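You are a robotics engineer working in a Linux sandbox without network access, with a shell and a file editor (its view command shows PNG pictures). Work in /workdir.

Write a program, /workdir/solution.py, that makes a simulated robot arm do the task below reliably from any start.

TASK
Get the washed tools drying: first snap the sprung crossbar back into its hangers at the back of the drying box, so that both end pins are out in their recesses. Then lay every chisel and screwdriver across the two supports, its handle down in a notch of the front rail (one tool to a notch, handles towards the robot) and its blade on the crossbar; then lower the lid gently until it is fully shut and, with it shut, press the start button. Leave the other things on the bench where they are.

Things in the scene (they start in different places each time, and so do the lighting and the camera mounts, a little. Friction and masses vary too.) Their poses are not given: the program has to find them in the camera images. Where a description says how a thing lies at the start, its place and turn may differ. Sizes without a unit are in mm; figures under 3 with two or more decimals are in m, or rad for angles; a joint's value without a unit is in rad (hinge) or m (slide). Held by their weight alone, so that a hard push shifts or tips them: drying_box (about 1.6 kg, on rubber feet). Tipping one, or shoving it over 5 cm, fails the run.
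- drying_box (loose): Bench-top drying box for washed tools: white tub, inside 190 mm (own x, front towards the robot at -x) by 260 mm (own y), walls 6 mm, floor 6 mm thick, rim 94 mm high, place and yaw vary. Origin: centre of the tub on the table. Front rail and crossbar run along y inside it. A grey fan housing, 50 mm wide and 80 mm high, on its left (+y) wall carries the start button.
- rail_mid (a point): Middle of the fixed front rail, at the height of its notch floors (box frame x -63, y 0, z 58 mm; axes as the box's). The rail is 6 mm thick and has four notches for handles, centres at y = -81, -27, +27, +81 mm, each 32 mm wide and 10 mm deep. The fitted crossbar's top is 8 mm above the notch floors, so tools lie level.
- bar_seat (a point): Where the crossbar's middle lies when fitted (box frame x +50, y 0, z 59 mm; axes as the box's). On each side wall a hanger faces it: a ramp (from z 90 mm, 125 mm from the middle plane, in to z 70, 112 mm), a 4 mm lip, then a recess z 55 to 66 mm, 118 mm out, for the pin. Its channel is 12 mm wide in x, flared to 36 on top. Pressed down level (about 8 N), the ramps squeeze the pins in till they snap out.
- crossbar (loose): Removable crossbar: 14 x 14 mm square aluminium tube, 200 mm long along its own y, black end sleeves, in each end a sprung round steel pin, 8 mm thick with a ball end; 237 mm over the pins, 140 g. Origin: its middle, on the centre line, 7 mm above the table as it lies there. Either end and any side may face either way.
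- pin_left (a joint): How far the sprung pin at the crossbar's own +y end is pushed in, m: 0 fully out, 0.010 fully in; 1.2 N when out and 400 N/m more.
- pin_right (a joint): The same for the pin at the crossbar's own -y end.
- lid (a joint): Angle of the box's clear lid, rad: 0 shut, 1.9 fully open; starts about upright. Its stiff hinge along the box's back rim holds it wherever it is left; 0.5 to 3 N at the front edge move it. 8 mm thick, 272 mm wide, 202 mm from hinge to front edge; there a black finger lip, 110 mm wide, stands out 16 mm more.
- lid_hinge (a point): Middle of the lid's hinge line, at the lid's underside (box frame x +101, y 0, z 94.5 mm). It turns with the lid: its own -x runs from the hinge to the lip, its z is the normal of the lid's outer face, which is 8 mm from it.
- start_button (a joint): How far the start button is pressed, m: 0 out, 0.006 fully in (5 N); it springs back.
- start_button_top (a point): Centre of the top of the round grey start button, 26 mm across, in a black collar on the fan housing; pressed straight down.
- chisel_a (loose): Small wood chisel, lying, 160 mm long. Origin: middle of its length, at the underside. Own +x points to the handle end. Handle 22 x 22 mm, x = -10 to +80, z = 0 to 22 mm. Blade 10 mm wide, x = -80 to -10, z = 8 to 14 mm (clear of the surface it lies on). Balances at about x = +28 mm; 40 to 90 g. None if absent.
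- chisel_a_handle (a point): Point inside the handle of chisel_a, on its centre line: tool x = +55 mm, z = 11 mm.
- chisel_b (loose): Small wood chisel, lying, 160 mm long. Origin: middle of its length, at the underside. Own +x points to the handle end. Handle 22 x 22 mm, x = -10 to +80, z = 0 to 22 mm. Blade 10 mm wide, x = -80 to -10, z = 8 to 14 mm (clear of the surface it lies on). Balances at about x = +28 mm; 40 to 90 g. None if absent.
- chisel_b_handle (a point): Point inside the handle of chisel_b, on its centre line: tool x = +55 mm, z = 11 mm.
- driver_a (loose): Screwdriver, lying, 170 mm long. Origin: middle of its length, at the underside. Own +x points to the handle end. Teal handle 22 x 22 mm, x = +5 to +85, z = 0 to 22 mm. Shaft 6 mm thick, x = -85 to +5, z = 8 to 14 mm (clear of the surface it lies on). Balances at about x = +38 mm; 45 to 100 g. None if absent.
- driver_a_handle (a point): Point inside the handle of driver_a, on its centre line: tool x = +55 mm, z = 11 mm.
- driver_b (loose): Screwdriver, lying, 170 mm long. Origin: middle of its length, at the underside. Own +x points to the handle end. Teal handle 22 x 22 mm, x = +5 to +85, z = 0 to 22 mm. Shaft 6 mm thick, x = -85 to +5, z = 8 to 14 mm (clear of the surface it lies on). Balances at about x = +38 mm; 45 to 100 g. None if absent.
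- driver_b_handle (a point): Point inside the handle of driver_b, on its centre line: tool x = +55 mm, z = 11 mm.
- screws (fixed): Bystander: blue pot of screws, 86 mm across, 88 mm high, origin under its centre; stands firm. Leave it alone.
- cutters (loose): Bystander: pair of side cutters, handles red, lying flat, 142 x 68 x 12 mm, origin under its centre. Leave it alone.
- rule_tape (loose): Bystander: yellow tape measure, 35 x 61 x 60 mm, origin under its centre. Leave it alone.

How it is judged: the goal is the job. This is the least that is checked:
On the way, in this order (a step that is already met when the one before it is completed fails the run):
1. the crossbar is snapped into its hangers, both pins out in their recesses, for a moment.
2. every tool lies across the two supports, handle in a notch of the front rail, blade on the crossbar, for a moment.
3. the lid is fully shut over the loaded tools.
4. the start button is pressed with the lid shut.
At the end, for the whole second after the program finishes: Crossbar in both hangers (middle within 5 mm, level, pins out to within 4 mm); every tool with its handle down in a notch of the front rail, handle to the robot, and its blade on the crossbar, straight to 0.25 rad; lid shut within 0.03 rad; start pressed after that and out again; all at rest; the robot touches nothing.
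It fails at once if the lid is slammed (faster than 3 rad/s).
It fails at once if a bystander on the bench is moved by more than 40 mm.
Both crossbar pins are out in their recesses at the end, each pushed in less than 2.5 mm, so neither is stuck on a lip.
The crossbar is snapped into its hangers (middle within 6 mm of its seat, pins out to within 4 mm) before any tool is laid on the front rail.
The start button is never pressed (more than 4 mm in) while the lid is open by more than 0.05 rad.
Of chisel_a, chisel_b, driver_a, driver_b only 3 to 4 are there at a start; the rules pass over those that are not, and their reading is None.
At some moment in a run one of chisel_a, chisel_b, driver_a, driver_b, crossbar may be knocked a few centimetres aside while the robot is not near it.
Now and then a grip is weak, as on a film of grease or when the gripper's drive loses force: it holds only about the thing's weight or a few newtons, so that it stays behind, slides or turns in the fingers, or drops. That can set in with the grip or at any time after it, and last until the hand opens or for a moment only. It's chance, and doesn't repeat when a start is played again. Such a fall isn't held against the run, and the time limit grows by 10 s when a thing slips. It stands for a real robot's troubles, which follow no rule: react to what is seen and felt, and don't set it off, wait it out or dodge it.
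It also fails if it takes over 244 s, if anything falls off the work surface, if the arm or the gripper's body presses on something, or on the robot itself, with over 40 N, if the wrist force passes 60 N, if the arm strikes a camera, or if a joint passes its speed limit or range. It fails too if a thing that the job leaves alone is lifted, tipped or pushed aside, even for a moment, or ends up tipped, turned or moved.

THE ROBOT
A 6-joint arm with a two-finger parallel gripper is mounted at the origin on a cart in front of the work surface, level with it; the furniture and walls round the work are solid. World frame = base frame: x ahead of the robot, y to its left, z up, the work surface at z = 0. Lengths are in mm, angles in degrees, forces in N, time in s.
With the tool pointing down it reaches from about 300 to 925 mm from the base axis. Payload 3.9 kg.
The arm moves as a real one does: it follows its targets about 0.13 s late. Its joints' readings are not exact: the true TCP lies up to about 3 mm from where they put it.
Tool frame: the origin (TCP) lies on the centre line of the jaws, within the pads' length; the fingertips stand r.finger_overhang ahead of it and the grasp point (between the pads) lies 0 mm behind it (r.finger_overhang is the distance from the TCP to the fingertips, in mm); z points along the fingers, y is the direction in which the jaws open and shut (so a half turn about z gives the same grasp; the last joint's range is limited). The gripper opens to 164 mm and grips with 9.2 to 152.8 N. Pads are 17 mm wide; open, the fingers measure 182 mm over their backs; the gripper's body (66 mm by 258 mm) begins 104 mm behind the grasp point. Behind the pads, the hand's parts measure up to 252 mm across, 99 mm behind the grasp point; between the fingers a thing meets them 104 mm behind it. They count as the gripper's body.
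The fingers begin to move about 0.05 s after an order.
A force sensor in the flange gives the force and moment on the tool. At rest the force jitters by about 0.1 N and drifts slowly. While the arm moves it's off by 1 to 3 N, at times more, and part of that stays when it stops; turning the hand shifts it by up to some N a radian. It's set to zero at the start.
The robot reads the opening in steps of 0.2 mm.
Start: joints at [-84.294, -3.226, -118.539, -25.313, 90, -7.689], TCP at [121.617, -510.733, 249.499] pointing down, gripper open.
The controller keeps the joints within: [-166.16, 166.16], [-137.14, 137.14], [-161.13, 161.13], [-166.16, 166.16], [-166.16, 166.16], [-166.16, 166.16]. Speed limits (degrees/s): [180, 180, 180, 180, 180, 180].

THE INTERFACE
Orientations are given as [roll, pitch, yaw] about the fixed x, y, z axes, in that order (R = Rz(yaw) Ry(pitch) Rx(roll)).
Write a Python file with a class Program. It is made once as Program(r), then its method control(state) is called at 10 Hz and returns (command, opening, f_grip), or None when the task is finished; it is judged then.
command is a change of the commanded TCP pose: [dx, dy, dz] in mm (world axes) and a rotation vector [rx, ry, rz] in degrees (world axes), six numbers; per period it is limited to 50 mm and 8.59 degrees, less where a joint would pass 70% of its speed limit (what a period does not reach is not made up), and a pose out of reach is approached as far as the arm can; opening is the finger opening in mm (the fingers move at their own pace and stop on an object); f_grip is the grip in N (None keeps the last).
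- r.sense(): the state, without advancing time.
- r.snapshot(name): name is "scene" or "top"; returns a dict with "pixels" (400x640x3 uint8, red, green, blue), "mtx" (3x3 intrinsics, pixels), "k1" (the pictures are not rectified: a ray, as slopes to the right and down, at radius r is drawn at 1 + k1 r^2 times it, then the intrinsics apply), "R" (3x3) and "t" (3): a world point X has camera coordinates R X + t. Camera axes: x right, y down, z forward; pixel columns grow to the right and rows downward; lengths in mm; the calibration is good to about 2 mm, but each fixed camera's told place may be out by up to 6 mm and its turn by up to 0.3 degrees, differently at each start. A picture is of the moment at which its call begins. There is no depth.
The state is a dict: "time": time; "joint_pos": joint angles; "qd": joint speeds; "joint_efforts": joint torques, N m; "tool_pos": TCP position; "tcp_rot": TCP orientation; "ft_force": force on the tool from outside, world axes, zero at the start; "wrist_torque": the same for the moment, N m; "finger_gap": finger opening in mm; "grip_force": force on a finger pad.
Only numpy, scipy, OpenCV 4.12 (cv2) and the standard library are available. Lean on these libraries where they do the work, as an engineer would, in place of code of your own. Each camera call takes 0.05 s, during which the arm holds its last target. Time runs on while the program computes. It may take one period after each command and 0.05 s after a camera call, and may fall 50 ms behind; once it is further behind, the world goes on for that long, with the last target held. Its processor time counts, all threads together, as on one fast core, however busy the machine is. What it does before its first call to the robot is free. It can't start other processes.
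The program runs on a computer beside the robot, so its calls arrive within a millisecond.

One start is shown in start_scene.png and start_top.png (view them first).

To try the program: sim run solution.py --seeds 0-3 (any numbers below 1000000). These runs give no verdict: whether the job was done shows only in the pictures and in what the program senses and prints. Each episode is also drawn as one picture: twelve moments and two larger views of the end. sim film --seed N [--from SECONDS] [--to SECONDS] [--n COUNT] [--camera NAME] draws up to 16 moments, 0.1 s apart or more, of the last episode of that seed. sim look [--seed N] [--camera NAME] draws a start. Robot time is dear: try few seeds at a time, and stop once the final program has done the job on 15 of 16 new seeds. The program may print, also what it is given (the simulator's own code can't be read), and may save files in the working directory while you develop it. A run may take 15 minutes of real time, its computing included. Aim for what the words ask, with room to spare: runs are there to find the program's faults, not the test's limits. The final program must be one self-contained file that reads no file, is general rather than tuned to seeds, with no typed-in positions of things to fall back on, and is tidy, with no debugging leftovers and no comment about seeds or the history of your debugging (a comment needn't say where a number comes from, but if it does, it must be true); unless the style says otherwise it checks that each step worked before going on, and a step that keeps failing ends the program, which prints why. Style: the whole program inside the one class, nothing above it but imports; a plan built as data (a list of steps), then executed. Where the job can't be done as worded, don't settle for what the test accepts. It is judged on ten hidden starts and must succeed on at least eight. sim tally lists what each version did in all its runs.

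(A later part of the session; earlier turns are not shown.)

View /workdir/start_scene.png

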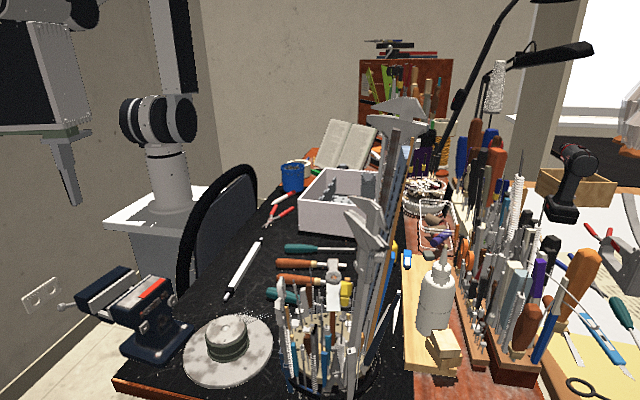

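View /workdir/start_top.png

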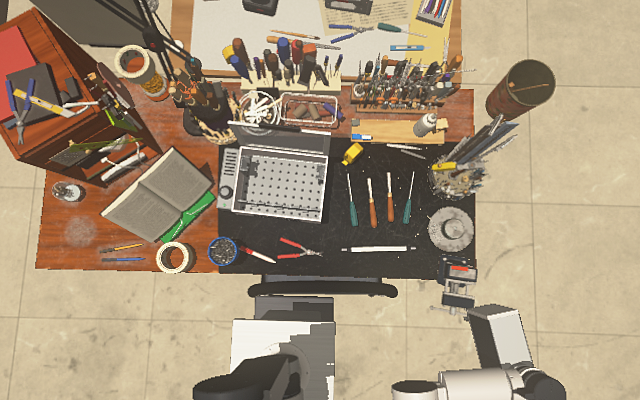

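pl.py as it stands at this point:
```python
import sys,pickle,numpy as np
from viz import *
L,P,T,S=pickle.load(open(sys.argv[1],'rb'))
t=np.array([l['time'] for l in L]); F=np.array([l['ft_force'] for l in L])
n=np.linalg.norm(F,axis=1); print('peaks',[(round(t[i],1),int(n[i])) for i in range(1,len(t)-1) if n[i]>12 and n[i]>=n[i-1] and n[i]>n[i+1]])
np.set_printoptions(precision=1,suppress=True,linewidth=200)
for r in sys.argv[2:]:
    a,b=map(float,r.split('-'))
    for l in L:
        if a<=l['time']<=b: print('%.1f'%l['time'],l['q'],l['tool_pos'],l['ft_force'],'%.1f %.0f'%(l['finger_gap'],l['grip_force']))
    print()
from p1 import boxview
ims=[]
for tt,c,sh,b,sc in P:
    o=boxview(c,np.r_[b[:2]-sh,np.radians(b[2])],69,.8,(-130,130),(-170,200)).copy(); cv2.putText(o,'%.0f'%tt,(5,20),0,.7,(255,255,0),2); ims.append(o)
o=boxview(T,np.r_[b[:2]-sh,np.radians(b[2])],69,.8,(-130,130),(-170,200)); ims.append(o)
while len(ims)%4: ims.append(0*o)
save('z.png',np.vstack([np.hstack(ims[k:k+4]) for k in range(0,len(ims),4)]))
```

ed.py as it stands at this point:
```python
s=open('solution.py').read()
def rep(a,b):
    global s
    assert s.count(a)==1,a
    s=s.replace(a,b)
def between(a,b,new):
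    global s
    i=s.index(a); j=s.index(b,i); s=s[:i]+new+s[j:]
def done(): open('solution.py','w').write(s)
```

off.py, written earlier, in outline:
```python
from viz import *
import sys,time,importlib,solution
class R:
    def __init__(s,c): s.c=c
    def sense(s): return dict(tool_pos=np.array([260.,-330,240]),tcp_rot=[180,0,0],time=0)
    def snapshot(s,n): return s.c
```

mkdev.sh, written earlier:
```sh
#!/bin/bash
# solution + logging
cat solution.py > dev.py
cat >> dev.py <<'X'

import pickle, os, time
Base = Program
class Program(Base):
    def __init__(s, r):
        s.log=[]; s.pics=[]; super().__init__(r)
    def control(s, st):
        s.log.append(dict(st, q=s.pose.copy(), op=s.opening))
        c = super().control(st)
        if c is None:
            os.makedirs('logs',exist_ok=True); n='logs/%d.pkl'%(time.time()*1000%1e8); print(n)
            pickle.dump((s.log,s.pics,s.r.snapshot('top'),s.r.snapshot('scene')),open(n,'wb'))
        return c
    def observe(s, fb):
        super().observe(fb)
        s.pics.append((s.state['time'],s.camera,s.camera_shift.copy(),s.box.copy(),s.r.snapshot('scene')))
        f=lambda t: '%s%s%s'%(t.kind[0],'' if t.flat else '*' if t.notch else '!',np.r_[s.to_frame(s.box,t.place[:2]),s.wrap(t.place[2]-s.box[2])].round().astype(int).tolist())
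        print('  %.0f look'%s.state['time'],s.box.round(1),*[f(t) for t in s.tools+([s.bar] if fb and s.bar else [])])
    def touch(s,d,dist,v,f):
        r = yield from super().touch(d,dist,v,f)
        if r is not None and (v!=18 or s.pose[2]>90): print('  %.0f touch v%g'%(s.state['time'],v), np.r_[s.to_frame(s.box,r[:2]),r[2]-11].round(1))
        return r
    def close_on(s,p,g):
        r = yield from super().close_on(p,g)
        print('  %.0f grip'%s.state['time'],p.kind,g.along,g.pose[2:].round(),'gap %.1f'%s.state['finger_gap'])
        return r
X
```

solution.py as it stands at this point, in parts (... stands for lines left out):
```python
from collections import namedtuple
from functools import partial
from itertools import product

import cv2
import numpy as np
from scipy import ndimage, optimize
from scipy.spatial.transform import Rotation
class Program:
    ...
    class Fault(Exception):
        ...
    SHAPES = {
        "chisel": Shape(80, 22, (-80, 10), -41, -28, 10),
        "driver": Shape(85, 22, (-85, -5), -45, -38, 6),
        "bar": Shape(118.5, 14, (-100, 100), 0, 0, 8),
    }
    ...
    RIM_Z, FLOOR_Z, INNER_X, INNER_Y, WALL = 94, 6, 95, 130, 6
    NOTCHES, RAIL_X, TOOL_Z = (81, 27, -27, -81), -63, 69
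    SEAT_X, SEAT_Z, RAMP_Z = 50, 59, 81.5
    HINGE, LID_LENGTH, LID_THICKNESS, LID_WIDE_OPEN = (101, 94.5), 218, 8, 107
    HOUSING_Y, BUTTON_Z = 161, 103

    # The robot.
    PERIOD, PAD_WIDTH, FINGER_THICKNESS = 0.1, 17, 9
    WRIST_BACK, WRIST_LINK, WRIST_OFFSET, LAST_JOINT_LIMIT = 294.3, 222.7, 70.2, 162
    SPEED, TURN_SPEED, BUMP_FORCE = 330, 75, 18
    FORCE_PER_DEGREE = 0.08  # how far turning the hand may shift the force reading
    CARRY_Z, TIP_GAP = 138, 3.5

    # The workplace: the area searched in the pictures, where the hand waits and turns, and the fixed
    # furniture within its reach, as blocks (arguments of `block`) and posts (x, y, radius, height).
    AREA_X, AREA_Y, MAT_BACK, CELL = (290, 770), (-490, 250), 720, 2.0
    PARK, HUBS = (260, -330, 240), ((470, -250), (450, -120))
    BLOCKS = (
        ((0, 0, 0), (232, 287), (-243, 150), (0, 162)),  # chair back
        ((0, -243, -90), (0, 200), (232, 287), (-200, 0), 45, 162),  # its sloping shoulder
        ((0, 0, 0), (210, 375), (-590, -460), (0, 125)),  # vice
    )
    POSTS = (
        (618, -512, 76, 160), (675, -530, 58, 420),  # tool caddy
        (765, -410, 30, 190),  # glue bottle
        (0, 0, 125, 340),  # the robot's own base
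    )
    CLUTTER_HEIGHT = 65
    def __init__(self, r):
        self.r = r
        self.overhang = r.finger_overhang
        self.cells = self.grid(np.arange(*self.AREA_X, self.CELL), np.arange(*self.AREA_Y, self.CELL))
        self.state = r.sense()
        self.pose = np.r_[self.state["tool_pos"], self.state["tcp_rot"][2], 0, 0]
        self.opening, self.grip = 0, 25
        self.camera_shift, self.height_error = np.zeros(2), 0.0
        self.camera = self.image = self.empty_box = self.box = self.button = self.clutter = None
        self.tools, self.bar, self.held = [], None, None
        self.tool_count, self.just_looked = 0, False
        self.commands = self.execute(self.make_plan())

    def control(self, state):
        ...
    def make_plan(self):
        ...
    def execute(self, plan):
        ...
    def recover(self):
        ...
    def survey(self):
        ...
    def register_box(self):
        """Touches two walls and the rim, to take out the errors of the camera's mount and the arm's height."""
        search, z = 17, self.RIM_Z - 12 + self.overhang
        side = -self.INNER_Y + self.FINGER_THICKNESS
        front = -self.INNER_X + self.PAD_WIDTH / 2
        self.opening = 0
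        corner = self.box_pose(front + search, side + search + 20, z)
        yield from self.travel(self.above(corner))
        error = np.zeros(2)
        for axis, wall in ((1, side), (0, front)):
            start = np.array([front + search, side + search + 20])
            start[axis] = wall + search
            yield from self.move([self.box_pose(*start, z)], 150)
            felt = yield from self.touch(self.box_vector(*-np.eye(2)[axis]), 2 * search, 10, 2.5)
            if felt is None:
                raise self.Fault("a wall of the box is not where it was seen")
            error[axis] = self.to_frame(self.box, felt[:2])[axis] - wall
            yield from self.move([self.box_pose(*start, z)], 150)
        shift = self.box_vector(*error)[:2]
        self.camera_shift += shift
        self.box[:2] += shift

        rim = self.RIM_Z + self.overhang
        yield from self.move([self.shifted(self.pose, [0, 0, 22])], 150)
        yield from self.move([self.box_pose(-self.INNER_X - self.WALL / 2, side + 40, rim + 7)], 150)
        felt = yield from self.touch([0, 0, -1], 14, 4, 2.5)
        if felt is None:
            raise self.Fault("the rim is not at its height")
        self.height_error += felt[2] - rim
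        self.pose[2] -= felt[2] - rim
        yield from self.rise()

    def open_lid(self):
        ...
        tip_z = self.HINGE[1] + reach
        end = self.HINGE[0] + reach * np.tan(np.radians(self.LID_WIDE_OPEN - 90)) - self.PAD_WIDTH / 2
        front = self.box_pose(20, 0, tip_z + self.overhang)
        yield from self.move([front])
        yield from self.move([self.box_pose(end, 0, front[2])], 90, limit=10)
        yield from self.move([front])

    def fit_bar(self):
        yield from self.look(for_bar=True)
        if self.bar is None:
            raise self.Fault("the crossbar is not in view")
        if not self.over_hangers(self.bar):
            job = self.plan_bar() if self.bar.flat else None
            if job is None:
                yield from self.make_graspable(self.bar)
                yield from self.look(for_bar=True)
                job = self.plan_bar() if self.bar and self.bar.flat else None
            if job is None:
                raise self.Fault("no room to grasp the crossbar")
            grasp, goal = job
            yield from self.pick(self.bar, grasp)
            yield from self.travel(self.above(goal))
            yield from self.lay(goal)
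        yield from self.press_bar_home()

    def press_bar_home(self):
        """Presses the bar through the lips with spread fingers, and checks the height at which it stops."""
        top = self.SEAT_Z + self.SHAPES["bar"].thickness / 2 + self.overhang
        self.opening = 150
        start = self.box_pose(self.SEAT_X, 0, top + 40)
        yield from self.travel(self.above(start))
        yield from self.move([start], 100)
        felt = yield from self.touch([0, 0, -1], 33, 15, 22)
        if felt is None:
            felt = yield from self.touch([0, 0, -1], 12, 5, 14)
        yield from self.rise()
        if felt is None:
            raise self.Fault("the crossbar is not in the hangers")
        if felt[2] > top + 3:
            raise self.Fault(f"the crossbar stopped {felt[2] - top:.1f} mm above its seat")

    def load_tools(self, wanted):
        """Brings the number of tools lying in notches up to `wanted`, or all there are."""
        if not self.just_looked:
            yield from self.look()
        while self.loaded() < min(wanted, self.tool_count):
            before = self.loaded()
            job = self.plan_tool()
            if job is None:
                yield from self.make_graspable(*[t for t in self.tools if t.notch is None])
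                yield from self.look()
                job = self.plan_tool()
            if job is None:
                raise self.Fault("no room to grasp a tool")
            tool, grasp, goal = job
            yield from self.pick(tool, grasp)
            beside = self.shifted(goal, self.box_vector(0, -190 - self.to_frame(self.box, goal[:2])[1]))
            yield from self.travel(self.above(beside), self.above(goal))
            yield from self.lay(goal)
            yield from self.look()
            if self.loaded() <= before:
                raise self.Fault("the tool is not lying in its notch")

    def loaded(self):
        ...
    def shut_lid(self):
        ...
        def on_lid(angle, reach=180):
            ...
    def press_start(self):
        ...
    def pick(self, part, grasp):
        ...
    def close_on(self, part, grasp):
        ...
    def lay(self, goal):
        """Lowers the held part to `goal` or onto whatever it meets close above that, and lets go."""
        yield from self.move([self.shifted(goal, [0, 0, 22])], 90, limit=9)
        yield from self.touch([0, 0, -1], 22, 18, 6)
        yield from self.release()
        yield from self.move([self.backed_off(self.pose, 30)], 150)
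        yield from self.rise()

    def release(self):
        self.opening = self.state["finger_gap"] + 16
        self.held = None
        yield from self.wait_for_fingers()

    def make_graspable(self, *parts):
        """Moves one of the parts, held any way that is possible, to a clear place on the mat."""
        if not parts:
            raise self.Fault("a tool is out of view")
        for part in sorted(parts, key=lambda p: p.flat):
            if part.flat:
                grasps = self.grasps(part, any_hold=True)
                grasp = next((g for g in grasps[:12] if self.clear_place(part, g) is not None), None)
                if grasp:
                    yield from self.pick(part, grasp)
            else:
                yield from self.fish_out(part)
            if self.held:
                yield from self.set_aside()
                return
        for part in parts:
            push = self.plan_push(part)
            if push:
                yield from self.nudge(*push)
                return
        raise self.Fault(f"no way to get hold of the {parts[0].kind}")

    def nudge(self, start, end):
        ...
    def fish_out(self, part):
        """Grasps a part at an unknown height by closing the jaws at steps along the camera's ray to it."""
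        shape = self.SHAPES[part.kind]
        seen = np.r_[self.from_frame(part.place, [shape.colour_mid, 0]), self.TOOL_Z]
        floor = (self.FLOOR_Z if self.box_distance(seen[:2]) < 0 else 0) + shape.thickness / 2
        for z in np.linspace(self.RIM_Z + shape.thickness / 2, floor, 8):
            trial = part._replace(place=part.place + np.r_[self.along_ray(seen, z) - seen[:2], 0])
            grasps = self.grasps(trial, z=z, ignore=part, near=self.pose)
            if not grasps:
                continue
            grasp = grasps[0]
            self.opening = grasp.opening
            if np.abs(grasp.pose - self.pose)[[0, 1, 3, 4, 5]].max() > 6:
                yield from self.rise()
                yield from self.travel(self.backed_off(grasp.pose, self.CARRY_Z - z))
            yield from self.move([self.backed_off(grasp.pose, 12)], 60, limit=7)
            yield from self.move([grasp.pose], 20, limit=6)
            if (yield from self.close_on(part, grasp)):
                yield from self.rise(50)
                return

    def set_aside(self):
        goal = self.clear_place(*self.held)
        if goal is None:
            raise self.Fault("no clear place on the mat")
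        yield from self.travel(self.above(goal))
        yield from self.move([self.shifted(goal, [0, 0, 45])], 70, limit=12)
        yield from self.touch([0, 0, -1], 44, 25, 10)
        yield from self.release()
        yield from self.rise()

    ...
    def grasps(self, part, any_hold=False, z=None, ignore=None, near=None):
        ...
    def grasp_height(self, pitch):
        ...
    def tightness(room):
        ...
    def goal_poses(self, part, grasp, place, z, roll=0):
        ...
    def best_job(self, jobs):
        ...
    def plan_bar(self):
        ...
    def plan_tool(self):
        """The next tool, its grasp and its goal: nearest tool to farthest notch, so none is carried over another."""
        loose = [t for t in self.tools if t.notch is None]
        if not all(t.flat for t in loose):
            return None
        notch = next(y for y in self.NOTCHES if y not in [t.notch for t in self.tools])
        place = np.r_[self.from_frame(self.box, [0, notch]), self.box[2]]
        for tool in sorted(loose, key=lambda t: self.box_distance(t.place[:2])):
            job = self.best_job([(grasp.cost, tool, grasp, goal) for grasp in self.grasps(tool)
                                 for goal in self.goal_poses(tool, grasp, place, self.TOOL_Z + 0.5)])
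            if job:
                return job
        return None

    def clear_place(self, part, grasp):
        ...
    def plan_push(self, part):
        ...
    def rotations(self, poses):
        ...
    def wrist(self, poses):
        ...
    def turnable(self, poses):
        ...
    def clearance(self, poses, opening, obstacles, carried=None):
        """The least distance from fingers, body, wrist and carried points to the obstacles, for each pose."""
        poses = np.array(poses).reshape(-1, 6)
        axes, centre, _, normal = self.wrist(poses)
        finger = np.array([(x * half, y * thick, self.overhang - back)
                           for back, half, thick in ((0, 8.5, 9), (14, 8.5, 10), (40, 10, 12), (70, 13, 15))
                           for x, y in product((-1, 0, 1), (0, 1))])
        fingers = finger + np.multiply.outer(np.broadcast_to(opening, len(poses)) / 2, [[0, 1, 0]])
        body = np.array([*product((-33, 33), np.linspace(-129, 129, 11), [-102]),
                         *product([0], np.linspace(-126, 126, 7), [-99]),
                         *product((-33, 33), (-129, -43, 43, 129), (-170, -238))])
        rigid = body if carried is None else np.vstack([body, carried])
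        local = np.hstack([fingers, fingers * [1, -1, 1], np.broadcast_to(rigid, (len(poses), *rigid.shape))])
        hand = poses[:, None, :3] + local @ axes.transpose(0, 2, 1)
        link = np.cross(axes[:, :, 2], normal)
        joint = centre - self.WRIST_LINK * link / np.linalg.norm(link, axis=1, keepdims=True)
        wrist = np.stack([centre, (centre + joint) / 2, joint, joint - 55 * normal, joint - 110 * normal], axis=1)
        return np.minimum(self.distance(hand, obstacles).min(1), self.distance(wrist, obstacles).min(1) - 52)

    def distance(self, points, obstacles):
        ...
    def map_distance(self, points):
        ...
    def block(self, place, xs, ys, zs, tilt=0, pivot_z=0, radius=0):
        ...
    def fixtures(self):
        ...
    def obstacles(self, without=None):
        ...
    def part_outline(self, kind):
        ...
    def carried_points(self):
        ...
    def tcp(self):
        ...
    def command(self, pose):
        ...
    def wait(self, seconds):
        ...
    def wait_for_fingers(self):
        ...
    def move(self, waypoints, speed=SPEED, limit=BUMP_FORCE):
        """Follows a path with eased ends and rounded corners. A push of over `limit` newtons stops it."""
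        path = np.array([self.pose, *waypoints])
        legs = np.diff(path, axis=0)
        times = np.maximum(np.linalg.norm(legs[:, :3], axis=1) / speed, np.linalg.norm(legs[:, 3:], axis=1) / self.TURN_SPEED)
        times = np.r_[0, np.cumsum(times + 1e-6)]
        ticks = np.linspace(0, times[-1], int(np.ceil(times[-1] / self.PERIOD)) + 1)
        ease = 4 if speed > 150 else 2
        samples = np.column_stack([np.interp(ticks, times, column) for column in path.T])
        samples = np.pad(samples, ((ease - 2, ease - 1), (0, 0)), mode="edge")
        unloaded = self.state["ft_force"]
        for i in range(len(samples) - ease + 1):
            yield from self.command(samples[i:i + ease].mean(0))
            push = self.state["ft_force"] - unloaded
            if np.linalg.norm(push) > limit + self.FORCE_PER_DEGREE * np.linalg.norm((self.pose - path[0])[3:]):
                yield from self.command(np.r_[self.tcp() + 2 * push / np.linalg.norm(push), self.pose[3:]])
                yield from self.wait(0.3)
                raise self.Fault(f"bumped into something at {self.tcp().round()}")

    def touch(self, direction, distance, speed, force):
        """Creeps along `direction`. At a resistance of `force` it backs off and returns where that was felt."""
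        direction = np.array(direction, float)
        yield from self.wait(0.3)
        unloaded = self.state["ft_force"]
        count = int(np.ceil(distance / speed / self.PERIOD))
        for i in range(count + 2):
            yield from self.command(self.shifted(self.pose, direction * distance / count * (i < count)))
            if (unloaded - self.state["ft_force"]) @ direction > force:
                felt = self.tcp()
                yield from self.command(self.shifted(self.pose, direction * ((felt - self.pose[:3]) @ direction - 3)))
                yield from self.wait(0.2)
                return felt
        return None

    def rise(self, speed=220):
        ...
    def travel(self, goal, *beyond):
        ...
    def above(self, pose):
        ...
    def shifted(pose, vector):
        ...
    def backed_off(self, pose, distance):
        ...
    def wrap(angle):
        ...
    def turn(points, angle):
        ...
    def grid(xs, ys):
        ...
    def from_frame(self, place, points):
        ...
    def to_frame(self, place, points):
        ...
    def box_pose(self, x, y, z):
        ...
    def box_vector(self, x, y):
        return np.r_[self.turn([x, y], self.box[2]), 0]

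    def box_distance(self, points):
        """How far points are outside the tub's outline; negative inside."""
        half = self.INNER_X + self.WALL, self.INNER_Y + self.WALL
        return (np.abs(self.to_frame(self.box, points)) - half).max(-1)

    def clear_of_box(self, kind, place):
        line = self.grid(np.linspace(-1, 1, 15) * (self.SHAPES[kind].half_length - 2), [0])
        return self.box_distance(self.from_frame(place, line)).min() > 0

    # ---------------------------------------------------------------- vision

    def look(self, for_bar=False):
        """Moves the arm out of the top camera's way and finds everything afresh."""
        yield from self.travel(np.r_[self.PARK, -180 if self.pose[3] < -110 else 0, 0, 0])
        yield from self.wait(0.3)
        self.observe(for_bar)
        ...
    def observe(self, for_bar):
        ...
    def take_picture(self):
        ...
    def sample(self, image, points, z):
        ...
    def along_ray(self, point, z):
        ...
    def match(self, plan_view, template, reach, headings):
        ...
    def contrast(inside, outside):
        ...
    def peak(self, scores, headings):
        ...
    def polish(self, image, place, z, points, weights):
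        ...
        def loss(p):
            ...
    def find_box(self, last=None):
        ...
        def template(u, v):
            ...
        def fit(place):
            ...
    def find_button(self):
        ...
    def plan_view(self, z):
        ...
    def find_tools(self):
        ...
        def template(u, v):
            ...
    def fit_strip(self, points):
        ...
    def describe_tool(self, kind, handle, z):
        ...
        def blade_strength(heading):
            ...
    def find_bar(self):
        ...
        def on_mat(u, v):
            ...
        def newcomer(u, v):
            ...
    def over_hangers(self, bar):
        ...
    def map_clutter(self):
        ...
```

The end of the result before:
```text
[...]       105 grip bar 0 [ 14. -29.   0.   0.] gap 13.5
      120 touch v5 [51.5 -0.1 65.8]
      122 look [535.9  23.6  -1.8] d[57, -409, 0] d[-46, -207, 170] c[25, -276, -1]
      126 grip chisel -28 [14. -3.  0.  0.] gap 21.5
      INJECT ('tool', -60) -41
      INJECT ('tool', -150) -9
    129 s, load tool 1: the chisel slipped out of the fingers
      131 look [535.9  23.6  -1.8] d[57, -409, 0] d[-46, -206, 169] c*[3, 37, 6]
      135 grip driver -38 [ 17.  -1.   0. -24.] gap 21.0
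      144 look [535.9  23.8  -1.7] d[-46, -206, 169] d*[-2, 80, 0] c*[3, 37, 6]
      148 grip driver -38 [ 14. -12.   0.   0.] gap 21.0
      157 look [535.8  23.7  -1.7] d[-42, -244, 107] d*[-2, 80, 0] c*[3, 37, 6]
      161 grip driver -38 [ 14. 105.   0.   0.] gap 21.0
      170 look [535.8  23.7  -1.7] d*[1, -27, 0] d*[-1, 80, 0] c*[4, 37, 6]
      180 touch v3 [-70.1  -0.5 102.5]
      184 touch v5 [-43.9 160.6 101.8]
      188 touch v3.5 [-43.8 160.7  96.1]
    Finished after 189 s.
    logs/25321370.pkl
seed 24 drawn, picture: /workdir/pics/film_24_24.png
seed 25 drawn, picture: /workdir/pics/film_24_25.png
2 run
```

```bash
cd /workdir; python3 pl.py logs/25321370.pkl; python3 - <<'E'
import pickle,glob,numpy as np
for f in sorted(glob.glob('logs/*.pkl')):
    L=pickle.load(open(f,'rb'))[0]
    F=np.array([l['ft_force'] for l in L]); q=np.array([l['q'] for l in L]); g=np.array([l['grip_force'] for l in L]); z=np.array([l['tool_pos'][2] for l in L])
    out=[]
    for held in (True,False):
        v=[(np.linalg.norm(F[i]-F[i-4]),np.linalg.norm((q[i]-q[i-4])[3:])) for i in range(8,len(L)) if z[i-6:i+1].min()>125 and (g[i]>15)==held]
        v=np.array(v); out.append((v[:,0].max().round(1),(v[:,0]-.08*v[:,1]).max().round(1)))
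    print(f,out)
E
```

View /workdir/z.png

```text
peaks [(np.float64(119.4), 14), (np.float64(180.0), 17)]
logs/24665367.pkl [(np.float64(3.9), np.float64(3.5)), (np.float64(7.0), np.float64(5.5))]
logs/24930899.pkl [(np.float64(4.0), np.float64(3.7)), (np.float64(5.3), np.float64(5.3))]
logs/24937976.pkl [(np.float64(3.3), np.float64(3.3)), (np.float64(5.6), np.float64(5.6))]
logs/24945736.pkl [(np.float64(3.3), np.float64(3.2)), (np.float64(5.7), np.float64(5.7))]
logs/24963444.pkl [(np.float64(4.4), np.float64(3.7)), (np.float64(5.0), np.float64(5.0))]
logs/25321370.pkl [(np.float64(4.1), np.float64(3.4)), (np.float64(4.4), np.float64(4.4))]
```

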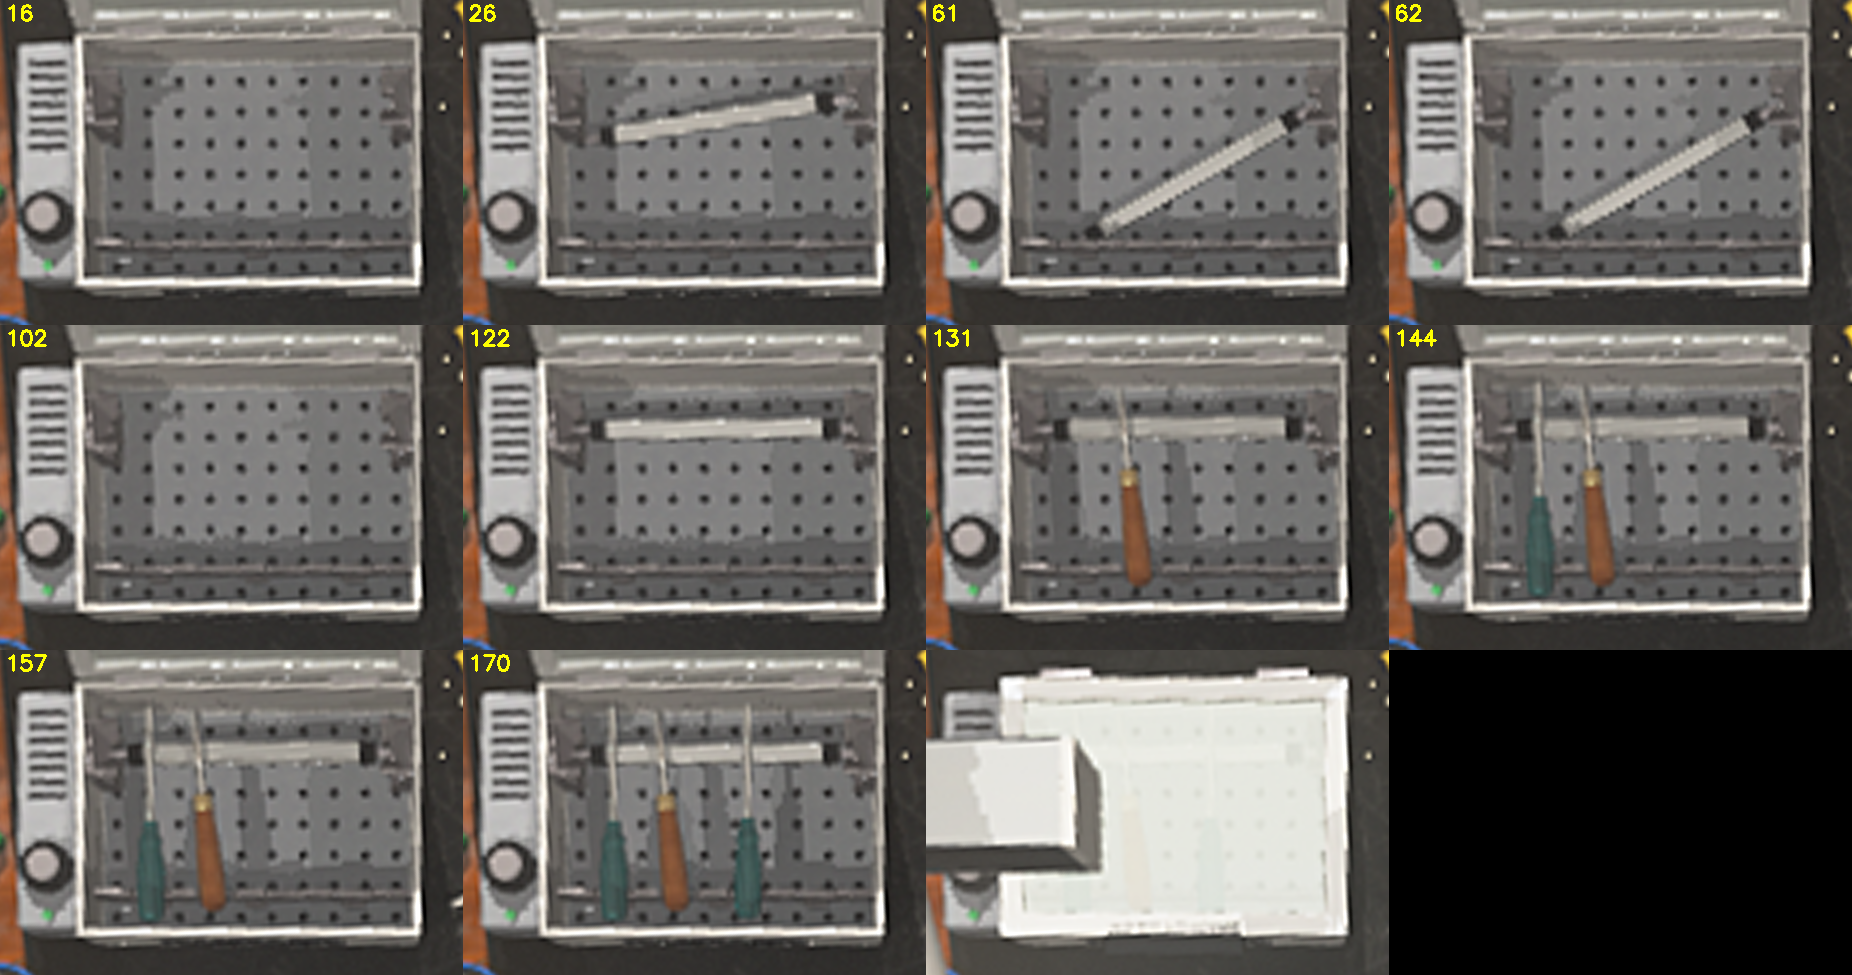

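```bash
cd /workdir; python3 - <<'E'
from ed import *
rep("from collections import namedtuple","from collections import deque, namedtuple")
rep("SPEED, TURN_SPEED, BUMP_FORCE = 330, 75, 18\n    FORCE_PER_DEGREE = 0.08  # how far turning the hand may shift the force reading","SPEED, TURN_SPEED, BUMP_FORCE = 330, 75, 15\n    CARRY_SPEED, CARRY_BUMP_FORCE = 170, 8  # a thing that swings down in the fingers must not shove the box")
between('        """Follows a path with eased',"        path = np.array",'''        """Follows a path with eased ends and rounded corners. A sudden push of over `limit` newtons stops it."""
        if self.held:
            speed, limit = min(speed, self.CARRY_SPEED), min(limit, self.CARRY_BUMP_FORCE)
''')
between('''        unloaded = self.state["ft_force"]
        for i in range(len(samples)''',"                yield from self.command(np.r_[self.tcp()",'''        recent = deque(maxlen=4)
        for i in range(len(samples) - ease + 1):
            recent.append(self.state["ft_force"])
            yield from self.command(samples[i:i + ease].mean(0))
            push = self.state["ft_force"] - recent[0]
            if np.linalg.norm(push) > limit:
''')
rep("self.move([self.shifted(goal, [0, 0, 22])], 90, limit=9)","self.move([self.shifted(goal, [0, 0, 22])], 80)")
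rep("self.move([self.shifted(goal, [0, 0, 45])], 70, limit=12)","self.move([self.shifted(goal, [0, 0, 45])], 70)")
between("    def fit_bar(self):","    def press_bar_home",'''    def fit_bar(self):
        yield from self.look(for_bar=True)
        if self.bar_misplaced or not (self.bar and self.over_hangers(self.bar)):
            grasp, goal = yield from self.find_job(self.plan_bar, for_bar=True)
            yield from self.pick(self.bar, grasp)
            self.bar_misplaced = False
            yield from self.travel(self.above(goal))
            yield from self.lay(goal)
        yield from self.press_bar_home()

''')
rep('''        if felt is None:
            raise self.Fault("the crossbar is not in the hangers")
        if felt[2] > top + 3:
            raise self.Fault(f"the crossbar stopped {felt[2] - top:.1f} mm above its seat")
''','''        if felt is None or felt[2] > top + 3:
            self.bar_misplaced = True
            raise self.Fault("the crossbar was not felt at the height of its seat")
''')
rep("self.tool_count, self.just_looked = 0, False","self.tool_count, self.just_looked, self.bar_misplaced = 0, False, False")
between("            job = self.plan_tool()\n            if job is None:","            yield from self.pick(tool","            tool, grasp, goal = yield from self.find_job(self.plan_tool, for_bar=False)\n")
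rep('''    def make_graspable(self, *parts):
        """Moves one of the parts, held any way that is possible, to a clear place on the mat."""
        if not parts:
            raise self.Fault("a tool is out of view")
        for part in sorted(parts, key=lambda p: p.flat):
''','''    def find_job(self, planner, for_bar):
        """Returns what `planner` proposes, first rearranging things for as long as it finds nothing."""
        for _ in range(4):
            parts = [p for p in ([self.bar] if for_bar else self.tools) if p and p.notch is None]
            if not parts:
                raise self.Fault("what is to be picked up is not in view")
            astray = [part for part in parts if not part.flat]
            job = None if astray else planner()
            if job:
                return job
            yield from self.make_graspable(astray or parts)
            yield from self.look(for_bar)
        raise self.Fault("no room for a grasp")

    def make_graspable(self, parts):
        """Moves one of the parts to a better place: held in any way that is possible, or else pushed."""
        for part in parts:
''')
rep('''        if not all(t.flat for t in loose):
            return None
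''','')
between("        for z in np.linspace(self.RIM_Z + shape","    def set_aside",'''        obstacles, supported = self.obstacles(without=part), False
        levels = np.linspace(self.RIM_Z + shape.thickness / 2, floor, 6)
        for z in levels:
            trial = part._replace(place=part.place + np.r_[self.along_ray(seen, z) - seen[:2], 0])
            line = self.centre_line(part.kind, trial.place)
            below = np.c_[line, np.full(len(line), z - shape.thickness / 2 - 12)]
            supported = supported or z == levels[-1] or self.distance(below, obstacles).min() < 3
            grasps = self.grasps(trial, z=z, ignore=part, near=self.pose) if supported else []
            if not grasps:
                continue
            grasp = grasps[0]
            self.opening = grasp.opening
            start = self.backed_off(grasp.pose, 16)
            if (self.pose[2] > self.CARRY_Z - 1 or abs(start[3] - self.pose[3]) > 1
                    or self.clearance(np.linspace(self.pose, start, 12), grasp.opening, obstacles).min() < 2):
                yield from self.travel(self.backed_off(grasp.pose, self.CARRY_Z - z))
            yield from self.move([start], 60, limit=7)
            yield from self.move([grasp.pose], 20, limit=6)
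            if (yield from self.close_on(part, grasp)):
                yield from self.rise(50)
                return

''')
between("    def clear_of_box(","    # ---------------------------------------------------------------- vision",'''    def centre_line(self, kind, place):
        along = np.linspace(-1, 1, 41) * (self.SHAPES[kind].half_length - 2)
        return self.from_frame(place, np.c_[along, 0 * along])

    def clear_of_box(self, kind, place):
        return self.box_distance(self.centre_line(kind, place)).min() > 0

''')
rep('''        return np.minimum(self.distance(hand, obstacles).min(1), self.distance(wrist, obstacles).min(1) - 52)
''','''        # The tub's thin walls could pass between the body's points, so for the body the tub counts as solid.
        casing = hand[:, 2 * len(finger):2 * len(finger) + len(body)]
        over_tub = np.maximum(self.box_distance(casing[..., :2]) - 13, casing[..., 2] - self.RIM_Z - 5)
        return np.min([self.distance(hand, obstacles).min(1), self.distance(wrist, obstacles).min(1) - 52, over_tub.min(1)], axis=0)
''')
done()
E
OMP_NUM_THREADS=1 python3 off.py > off.txt; grep -E "RELOC 0|None|BAR-|btn[^-]|Err" off.txt; grep -o "BAR s[-0-9]* p[-0-9]*" off.txt | sort | uniq -c | sort -rn | head -30 | column -c 160
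./mkdev.sh; (cat dev.py; sed "s/__DROPS__/[('bar',-110),('tool',-95)]/" inj.txt) > inj.py; sim run inj.py --seeds 24;  (cat dev.py; sed "s/__DROPS__/[('bar',-170),('tool',-135),('tool',-5)]/;s/if s.held and s.drops/if s.held and not s.loose and s.drops/" inj.txt) > inj.py; sim run inj.py --seeds 26
```

```text
seed 24: ran (122.55 s, 6.4 s of it while the program computed)
  peaks (forces smoothed over 0.04 s; joint_speed as a share of its limit): {'wrist_N': 11.52, 'joint_speed': 0.64}
  printed:
      6 touch v10 [ -69.5 -128.6   82.5]
      9 touch v10 [-80.1 -84.4  82.7]
      12 touch v4 [-97.9 -81.5  95.8]
      18 look [5.329e+02 2.400e+01 2.000e-01] d[-42, -400, -10] d[-71, -208, 169] c[55, -333, -19] b[-181, -327, 74]
      22 grip bar -10 [  17. -106.    0.   24.] gap 13.0
      INJECT ('bar', -110) -102
    26 s, fit the crossbar: the bar slipped out of the fingers
      28 look [5.329e+02 2.410e+01 2.000e-01] d[-35, -462, -15] d[-71, -208, 169] c[55, -333, -19] b![-97, -174, 48]
      33 grip bar 0 [108.  48.   0.   0.] gap 36.0
      35 grip bar 0 [90. 48.  0.  0.] gap 36.0
      38 grip bar 0 [71. 48.  0.  0.] gap 36.0
      40 grip bar 0 [52. 48.  0.  0.] gap 36.0
      42 grip bar 0 [33. 48.  0.  0.] gap 36.0
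      45 grip bar 0 [14. 48.  0.  0.] gap 36.0
    45 s, fit the crossbar: no way to get hold of the bar
      47 look [5.329e+02 2.410e+01 2.000e-01] d[-35, -462, -15] d[-71, -208, 169] c[55, -333, -19] b![-97, -174, 48]
      52 grip bar 0 [108.  48.   0.   0.] gap 36.0
      54 grip bar 0 [90. 48.  0.  0.] gap 36.0
      56 grip bar 0 [71. 48.  0.  0.] gap 36.0
      59 grip bar 0 [52. 48.  0.  0.] gap 36.0
      61 grip bar 0 [33. 48.  0.  0.] gap 36.0
      64 grip bar 0 [14. 48.  0.  0.] gap 36.0
    64 s, fit the crossbar: no way to get hold of the bar
      66 look [5.329e+02 2.410e+01 2.000e-01] d[-35, -462, -15] d[-71, -208, 169] c[55, -333, -19] b![-97, -174, 48]
      71 grip bar 0 [108.  48.   0.   0.] gap 36.0
      73 grip bar 0 [90. 48.  0.  0.] gap 36.0
      75 grip bar 0 [71. 48.  0.  0.] gap 36.0
      78 grip bar 0 [52. 48.  0.  0.] gap 36.0
      80 grip bar 0 [33. 48.  0.  0.] gap 36.0
      82 grip bar 0 [14. 48.  0.  0.] gap 36.0
    82 s, fit the crossbar: no way to get hold of the bar
      85 look [5.329e+02 2.410e+01 2.000e-01] d[-35, -462, -15] d[-71, -208, 169] c[54, -333, -19] b![-97, -174, 48]
      89 grip bar 0 [108.  48.   0.   0.] gap 36.0
      92 grip bar 0 [90. 48.  0.  0.] gap 36.0
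      94 grip bar 0 [71. 48.  0.  0.] gap 36.0
      97 grip bar 0 [52. 48.  0.  0.] gap 36.0
      99 grip bar 0 [33. 48.  0.  0.] gap 36.0
      101 grip bar 0 [14. 48.  0.  0.] gap 36.0
    101 s, fit the crossbar: no way to get hold of the bar
      104 look [5.329e+02 2.410e+01 2.000e-01] d[-35, -462, -15] d[-71, -208, 169] c[55, -333, -19] b![-97, -174, 48]
      108 grip bar 0 [108.  48.   0.   0.] gap 36.0
      111 grip bar 0 [90. 48.  0.  0.] gap 36.0
      113 grip bar 0 [71. 48.  0.  0.] gap 36.0
      115 grip bar 0 [52. 48.  0.  0.] gap 36.0
      118 grip bar 0 [33. 48.  0.  0.] gap 36.0
      120 grip bar 0 [14. 48.  0.  0.] gap 36.0
    120 s, fit the crossbar: no way to get hold of the bar
    Stopping: could not fit the crossbar in 6 tries.
    logs/25573174.pkl
seed 24 drawn, picture: /workdir/pics/film_25_24.png
1 run
seed 26: ran (127.73 s, 3.58 s of it while the program computed)
  peaks (forces smoothed over 0.04 s; joint_speed as a share of its limit): {'wrist_N': 19.59, 'joint_speed': 0.61}
  printed:
      6 touch v10 [ -69.4 -124.8   82.5]
      8 touch v10 [-79.1 -84.4  82.7]
      11 touch v4 [-97.9 -81.5  95.8]
      17 look [557.7  26.1   2.6] d[28, -296, -178] c[-25, -378, 7] c[-29, -250, -166] b[-154, -268, 48]
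      22 grip bar 10 [  14. -129.    0.    0.] gap 13.2
      INJECT ('bar', -170) -163
    25 s, fit the crossbar: the bar slipped out of the fingers
      27 look [557.6  26.1   2.6] d[28, -299, -175] c[-25, -378, 7] c[-8, -285, -168] b[-24, -244, 28]
      32 grip bar 20 [  14. -150.    0.    0.] gap 13.2
      47 touch v5 [51.6 -0.2 65.8]
      50 look [557.6  26.1   2.6] d[28, -299, -174] c[-7, -285, -168] c[-78, -420, 3]
      55 grip chisel -16 [  14. -166.    0.    0.] gap 44.1
    55 s, load tool 1: missed the chisel
      58 look [557.6  26.1   2.6] d[29, -293, -173] c[-7, -280, -165] c[-78, -420, 3]
      62 grip chisel -16 [  14. -163.    0.    0.] gap 44.1
    62 s, load tool 1: missed the chisel
      64 look [557.6  26.1   2.6] d[27, -286, -169] c[-6, -274, -162] c[-78, -420, 3]
      69 grip chisel -16 [  14. -159.    0.    0.] gap 44.1
    69 s, load tool 1: missed the chisel
      71 look [557.6  26.1   2.6] d[25, -279, -165] c[-5, -268, -159] c[-78, -420, 3]
      75 grip chisel -16 [  14. -156.    0.    0.] gap 44.1
    75 s, load tool 1: missed the chisel
      78 look [557.6  26.1   2.6] d[24, -273, -162] c[-5, -262, -156] c[-78, -420, 3]
      83 grip chisel -28 [14.  5.  0.  0.] gap 21.5
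      INJECT ('tool', -135) -131
    87 s, load tool 1: the chisel slipped out of the fingers
      89 look [557.7  26.1   2.6] d[24, -273, -162] c*[-9, -79, -1] c[-5, -262, -156]
    94 s, load tool 2: bumped into something at [ 533. -251.   19.]
      97 look [557.7  26.1   2.6] d[24, -272, -164] c[-5, -261, -157] c*[-9, -79, -1]
    100 s, load tool 2: bumped into something at [ 578. -229.   25.]
      103 look [557.7  26.1   2.6] d[24, -272, -165] c[-6, -260, -158] c*[-9, -79, -1]
    107 s, load tool 2: bumped into something at [ 577. -228.   24.]
      109 look [557.7  26.1   2.6] d[23, -271, -166] c[-6, -258, -159] c*[-9, -79, -1]
    113 s, load tool 2: bumped into something at [ 578. -227.   25.]
      115 look [557.7  26.1   2.6] d[23, -272, -166] c[-6, -258, -159] c*[-9, -79, -1]
    119 s, load tool 2: bumped into something at [ 578. -226.   25.]
      122 look [557.7  26.1   2.6] d[23, -272, -167] c[-6, -258, -159] c*[-9, -79, -1]
    125 s, load tool 2: bumped into something at [ 578. -226.   25.]
    Stopping: could not load tool 2 in 6 tries.
    logs/25678870.pkl
seed 26 drawn, picture: /workdir/pics/film_26_26.png
1 run
bash: column: command not found
```

```bash
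cd /workdir; cat > lk.py <<'E'
import sys
from off import *
ims=[]
for a in sys.argv[1:]:
    f,k=a.split(':'); P=pickle.load(open(f,'rb'))[1]
    p=solution.Program(R(P[0][1])); p.camera_shift=P[0][2]; p.box=P[0][3].copy(); p.observe(True)
    t,c,sh,b,sc=P[int(k)]; p.r.c=c; p.observe(True)
    raw=p.plan_view(11).clip(0,255).astype('u1')[::-1,::-1]
    ims.append(np.hstack([cv2.resize(i,(740,480),interpolation=cv2.INTER_CUBIC) for i in (raw,draw(p),sc['pixels'][140:320,160:437])]))
save('z.png',np.vstack(ims))
E
python3 lk.py logs/25573174.pkl:1 logs/25678870.pkl:2 logs/25678870.pkl:7
```

View /workdir/z.png

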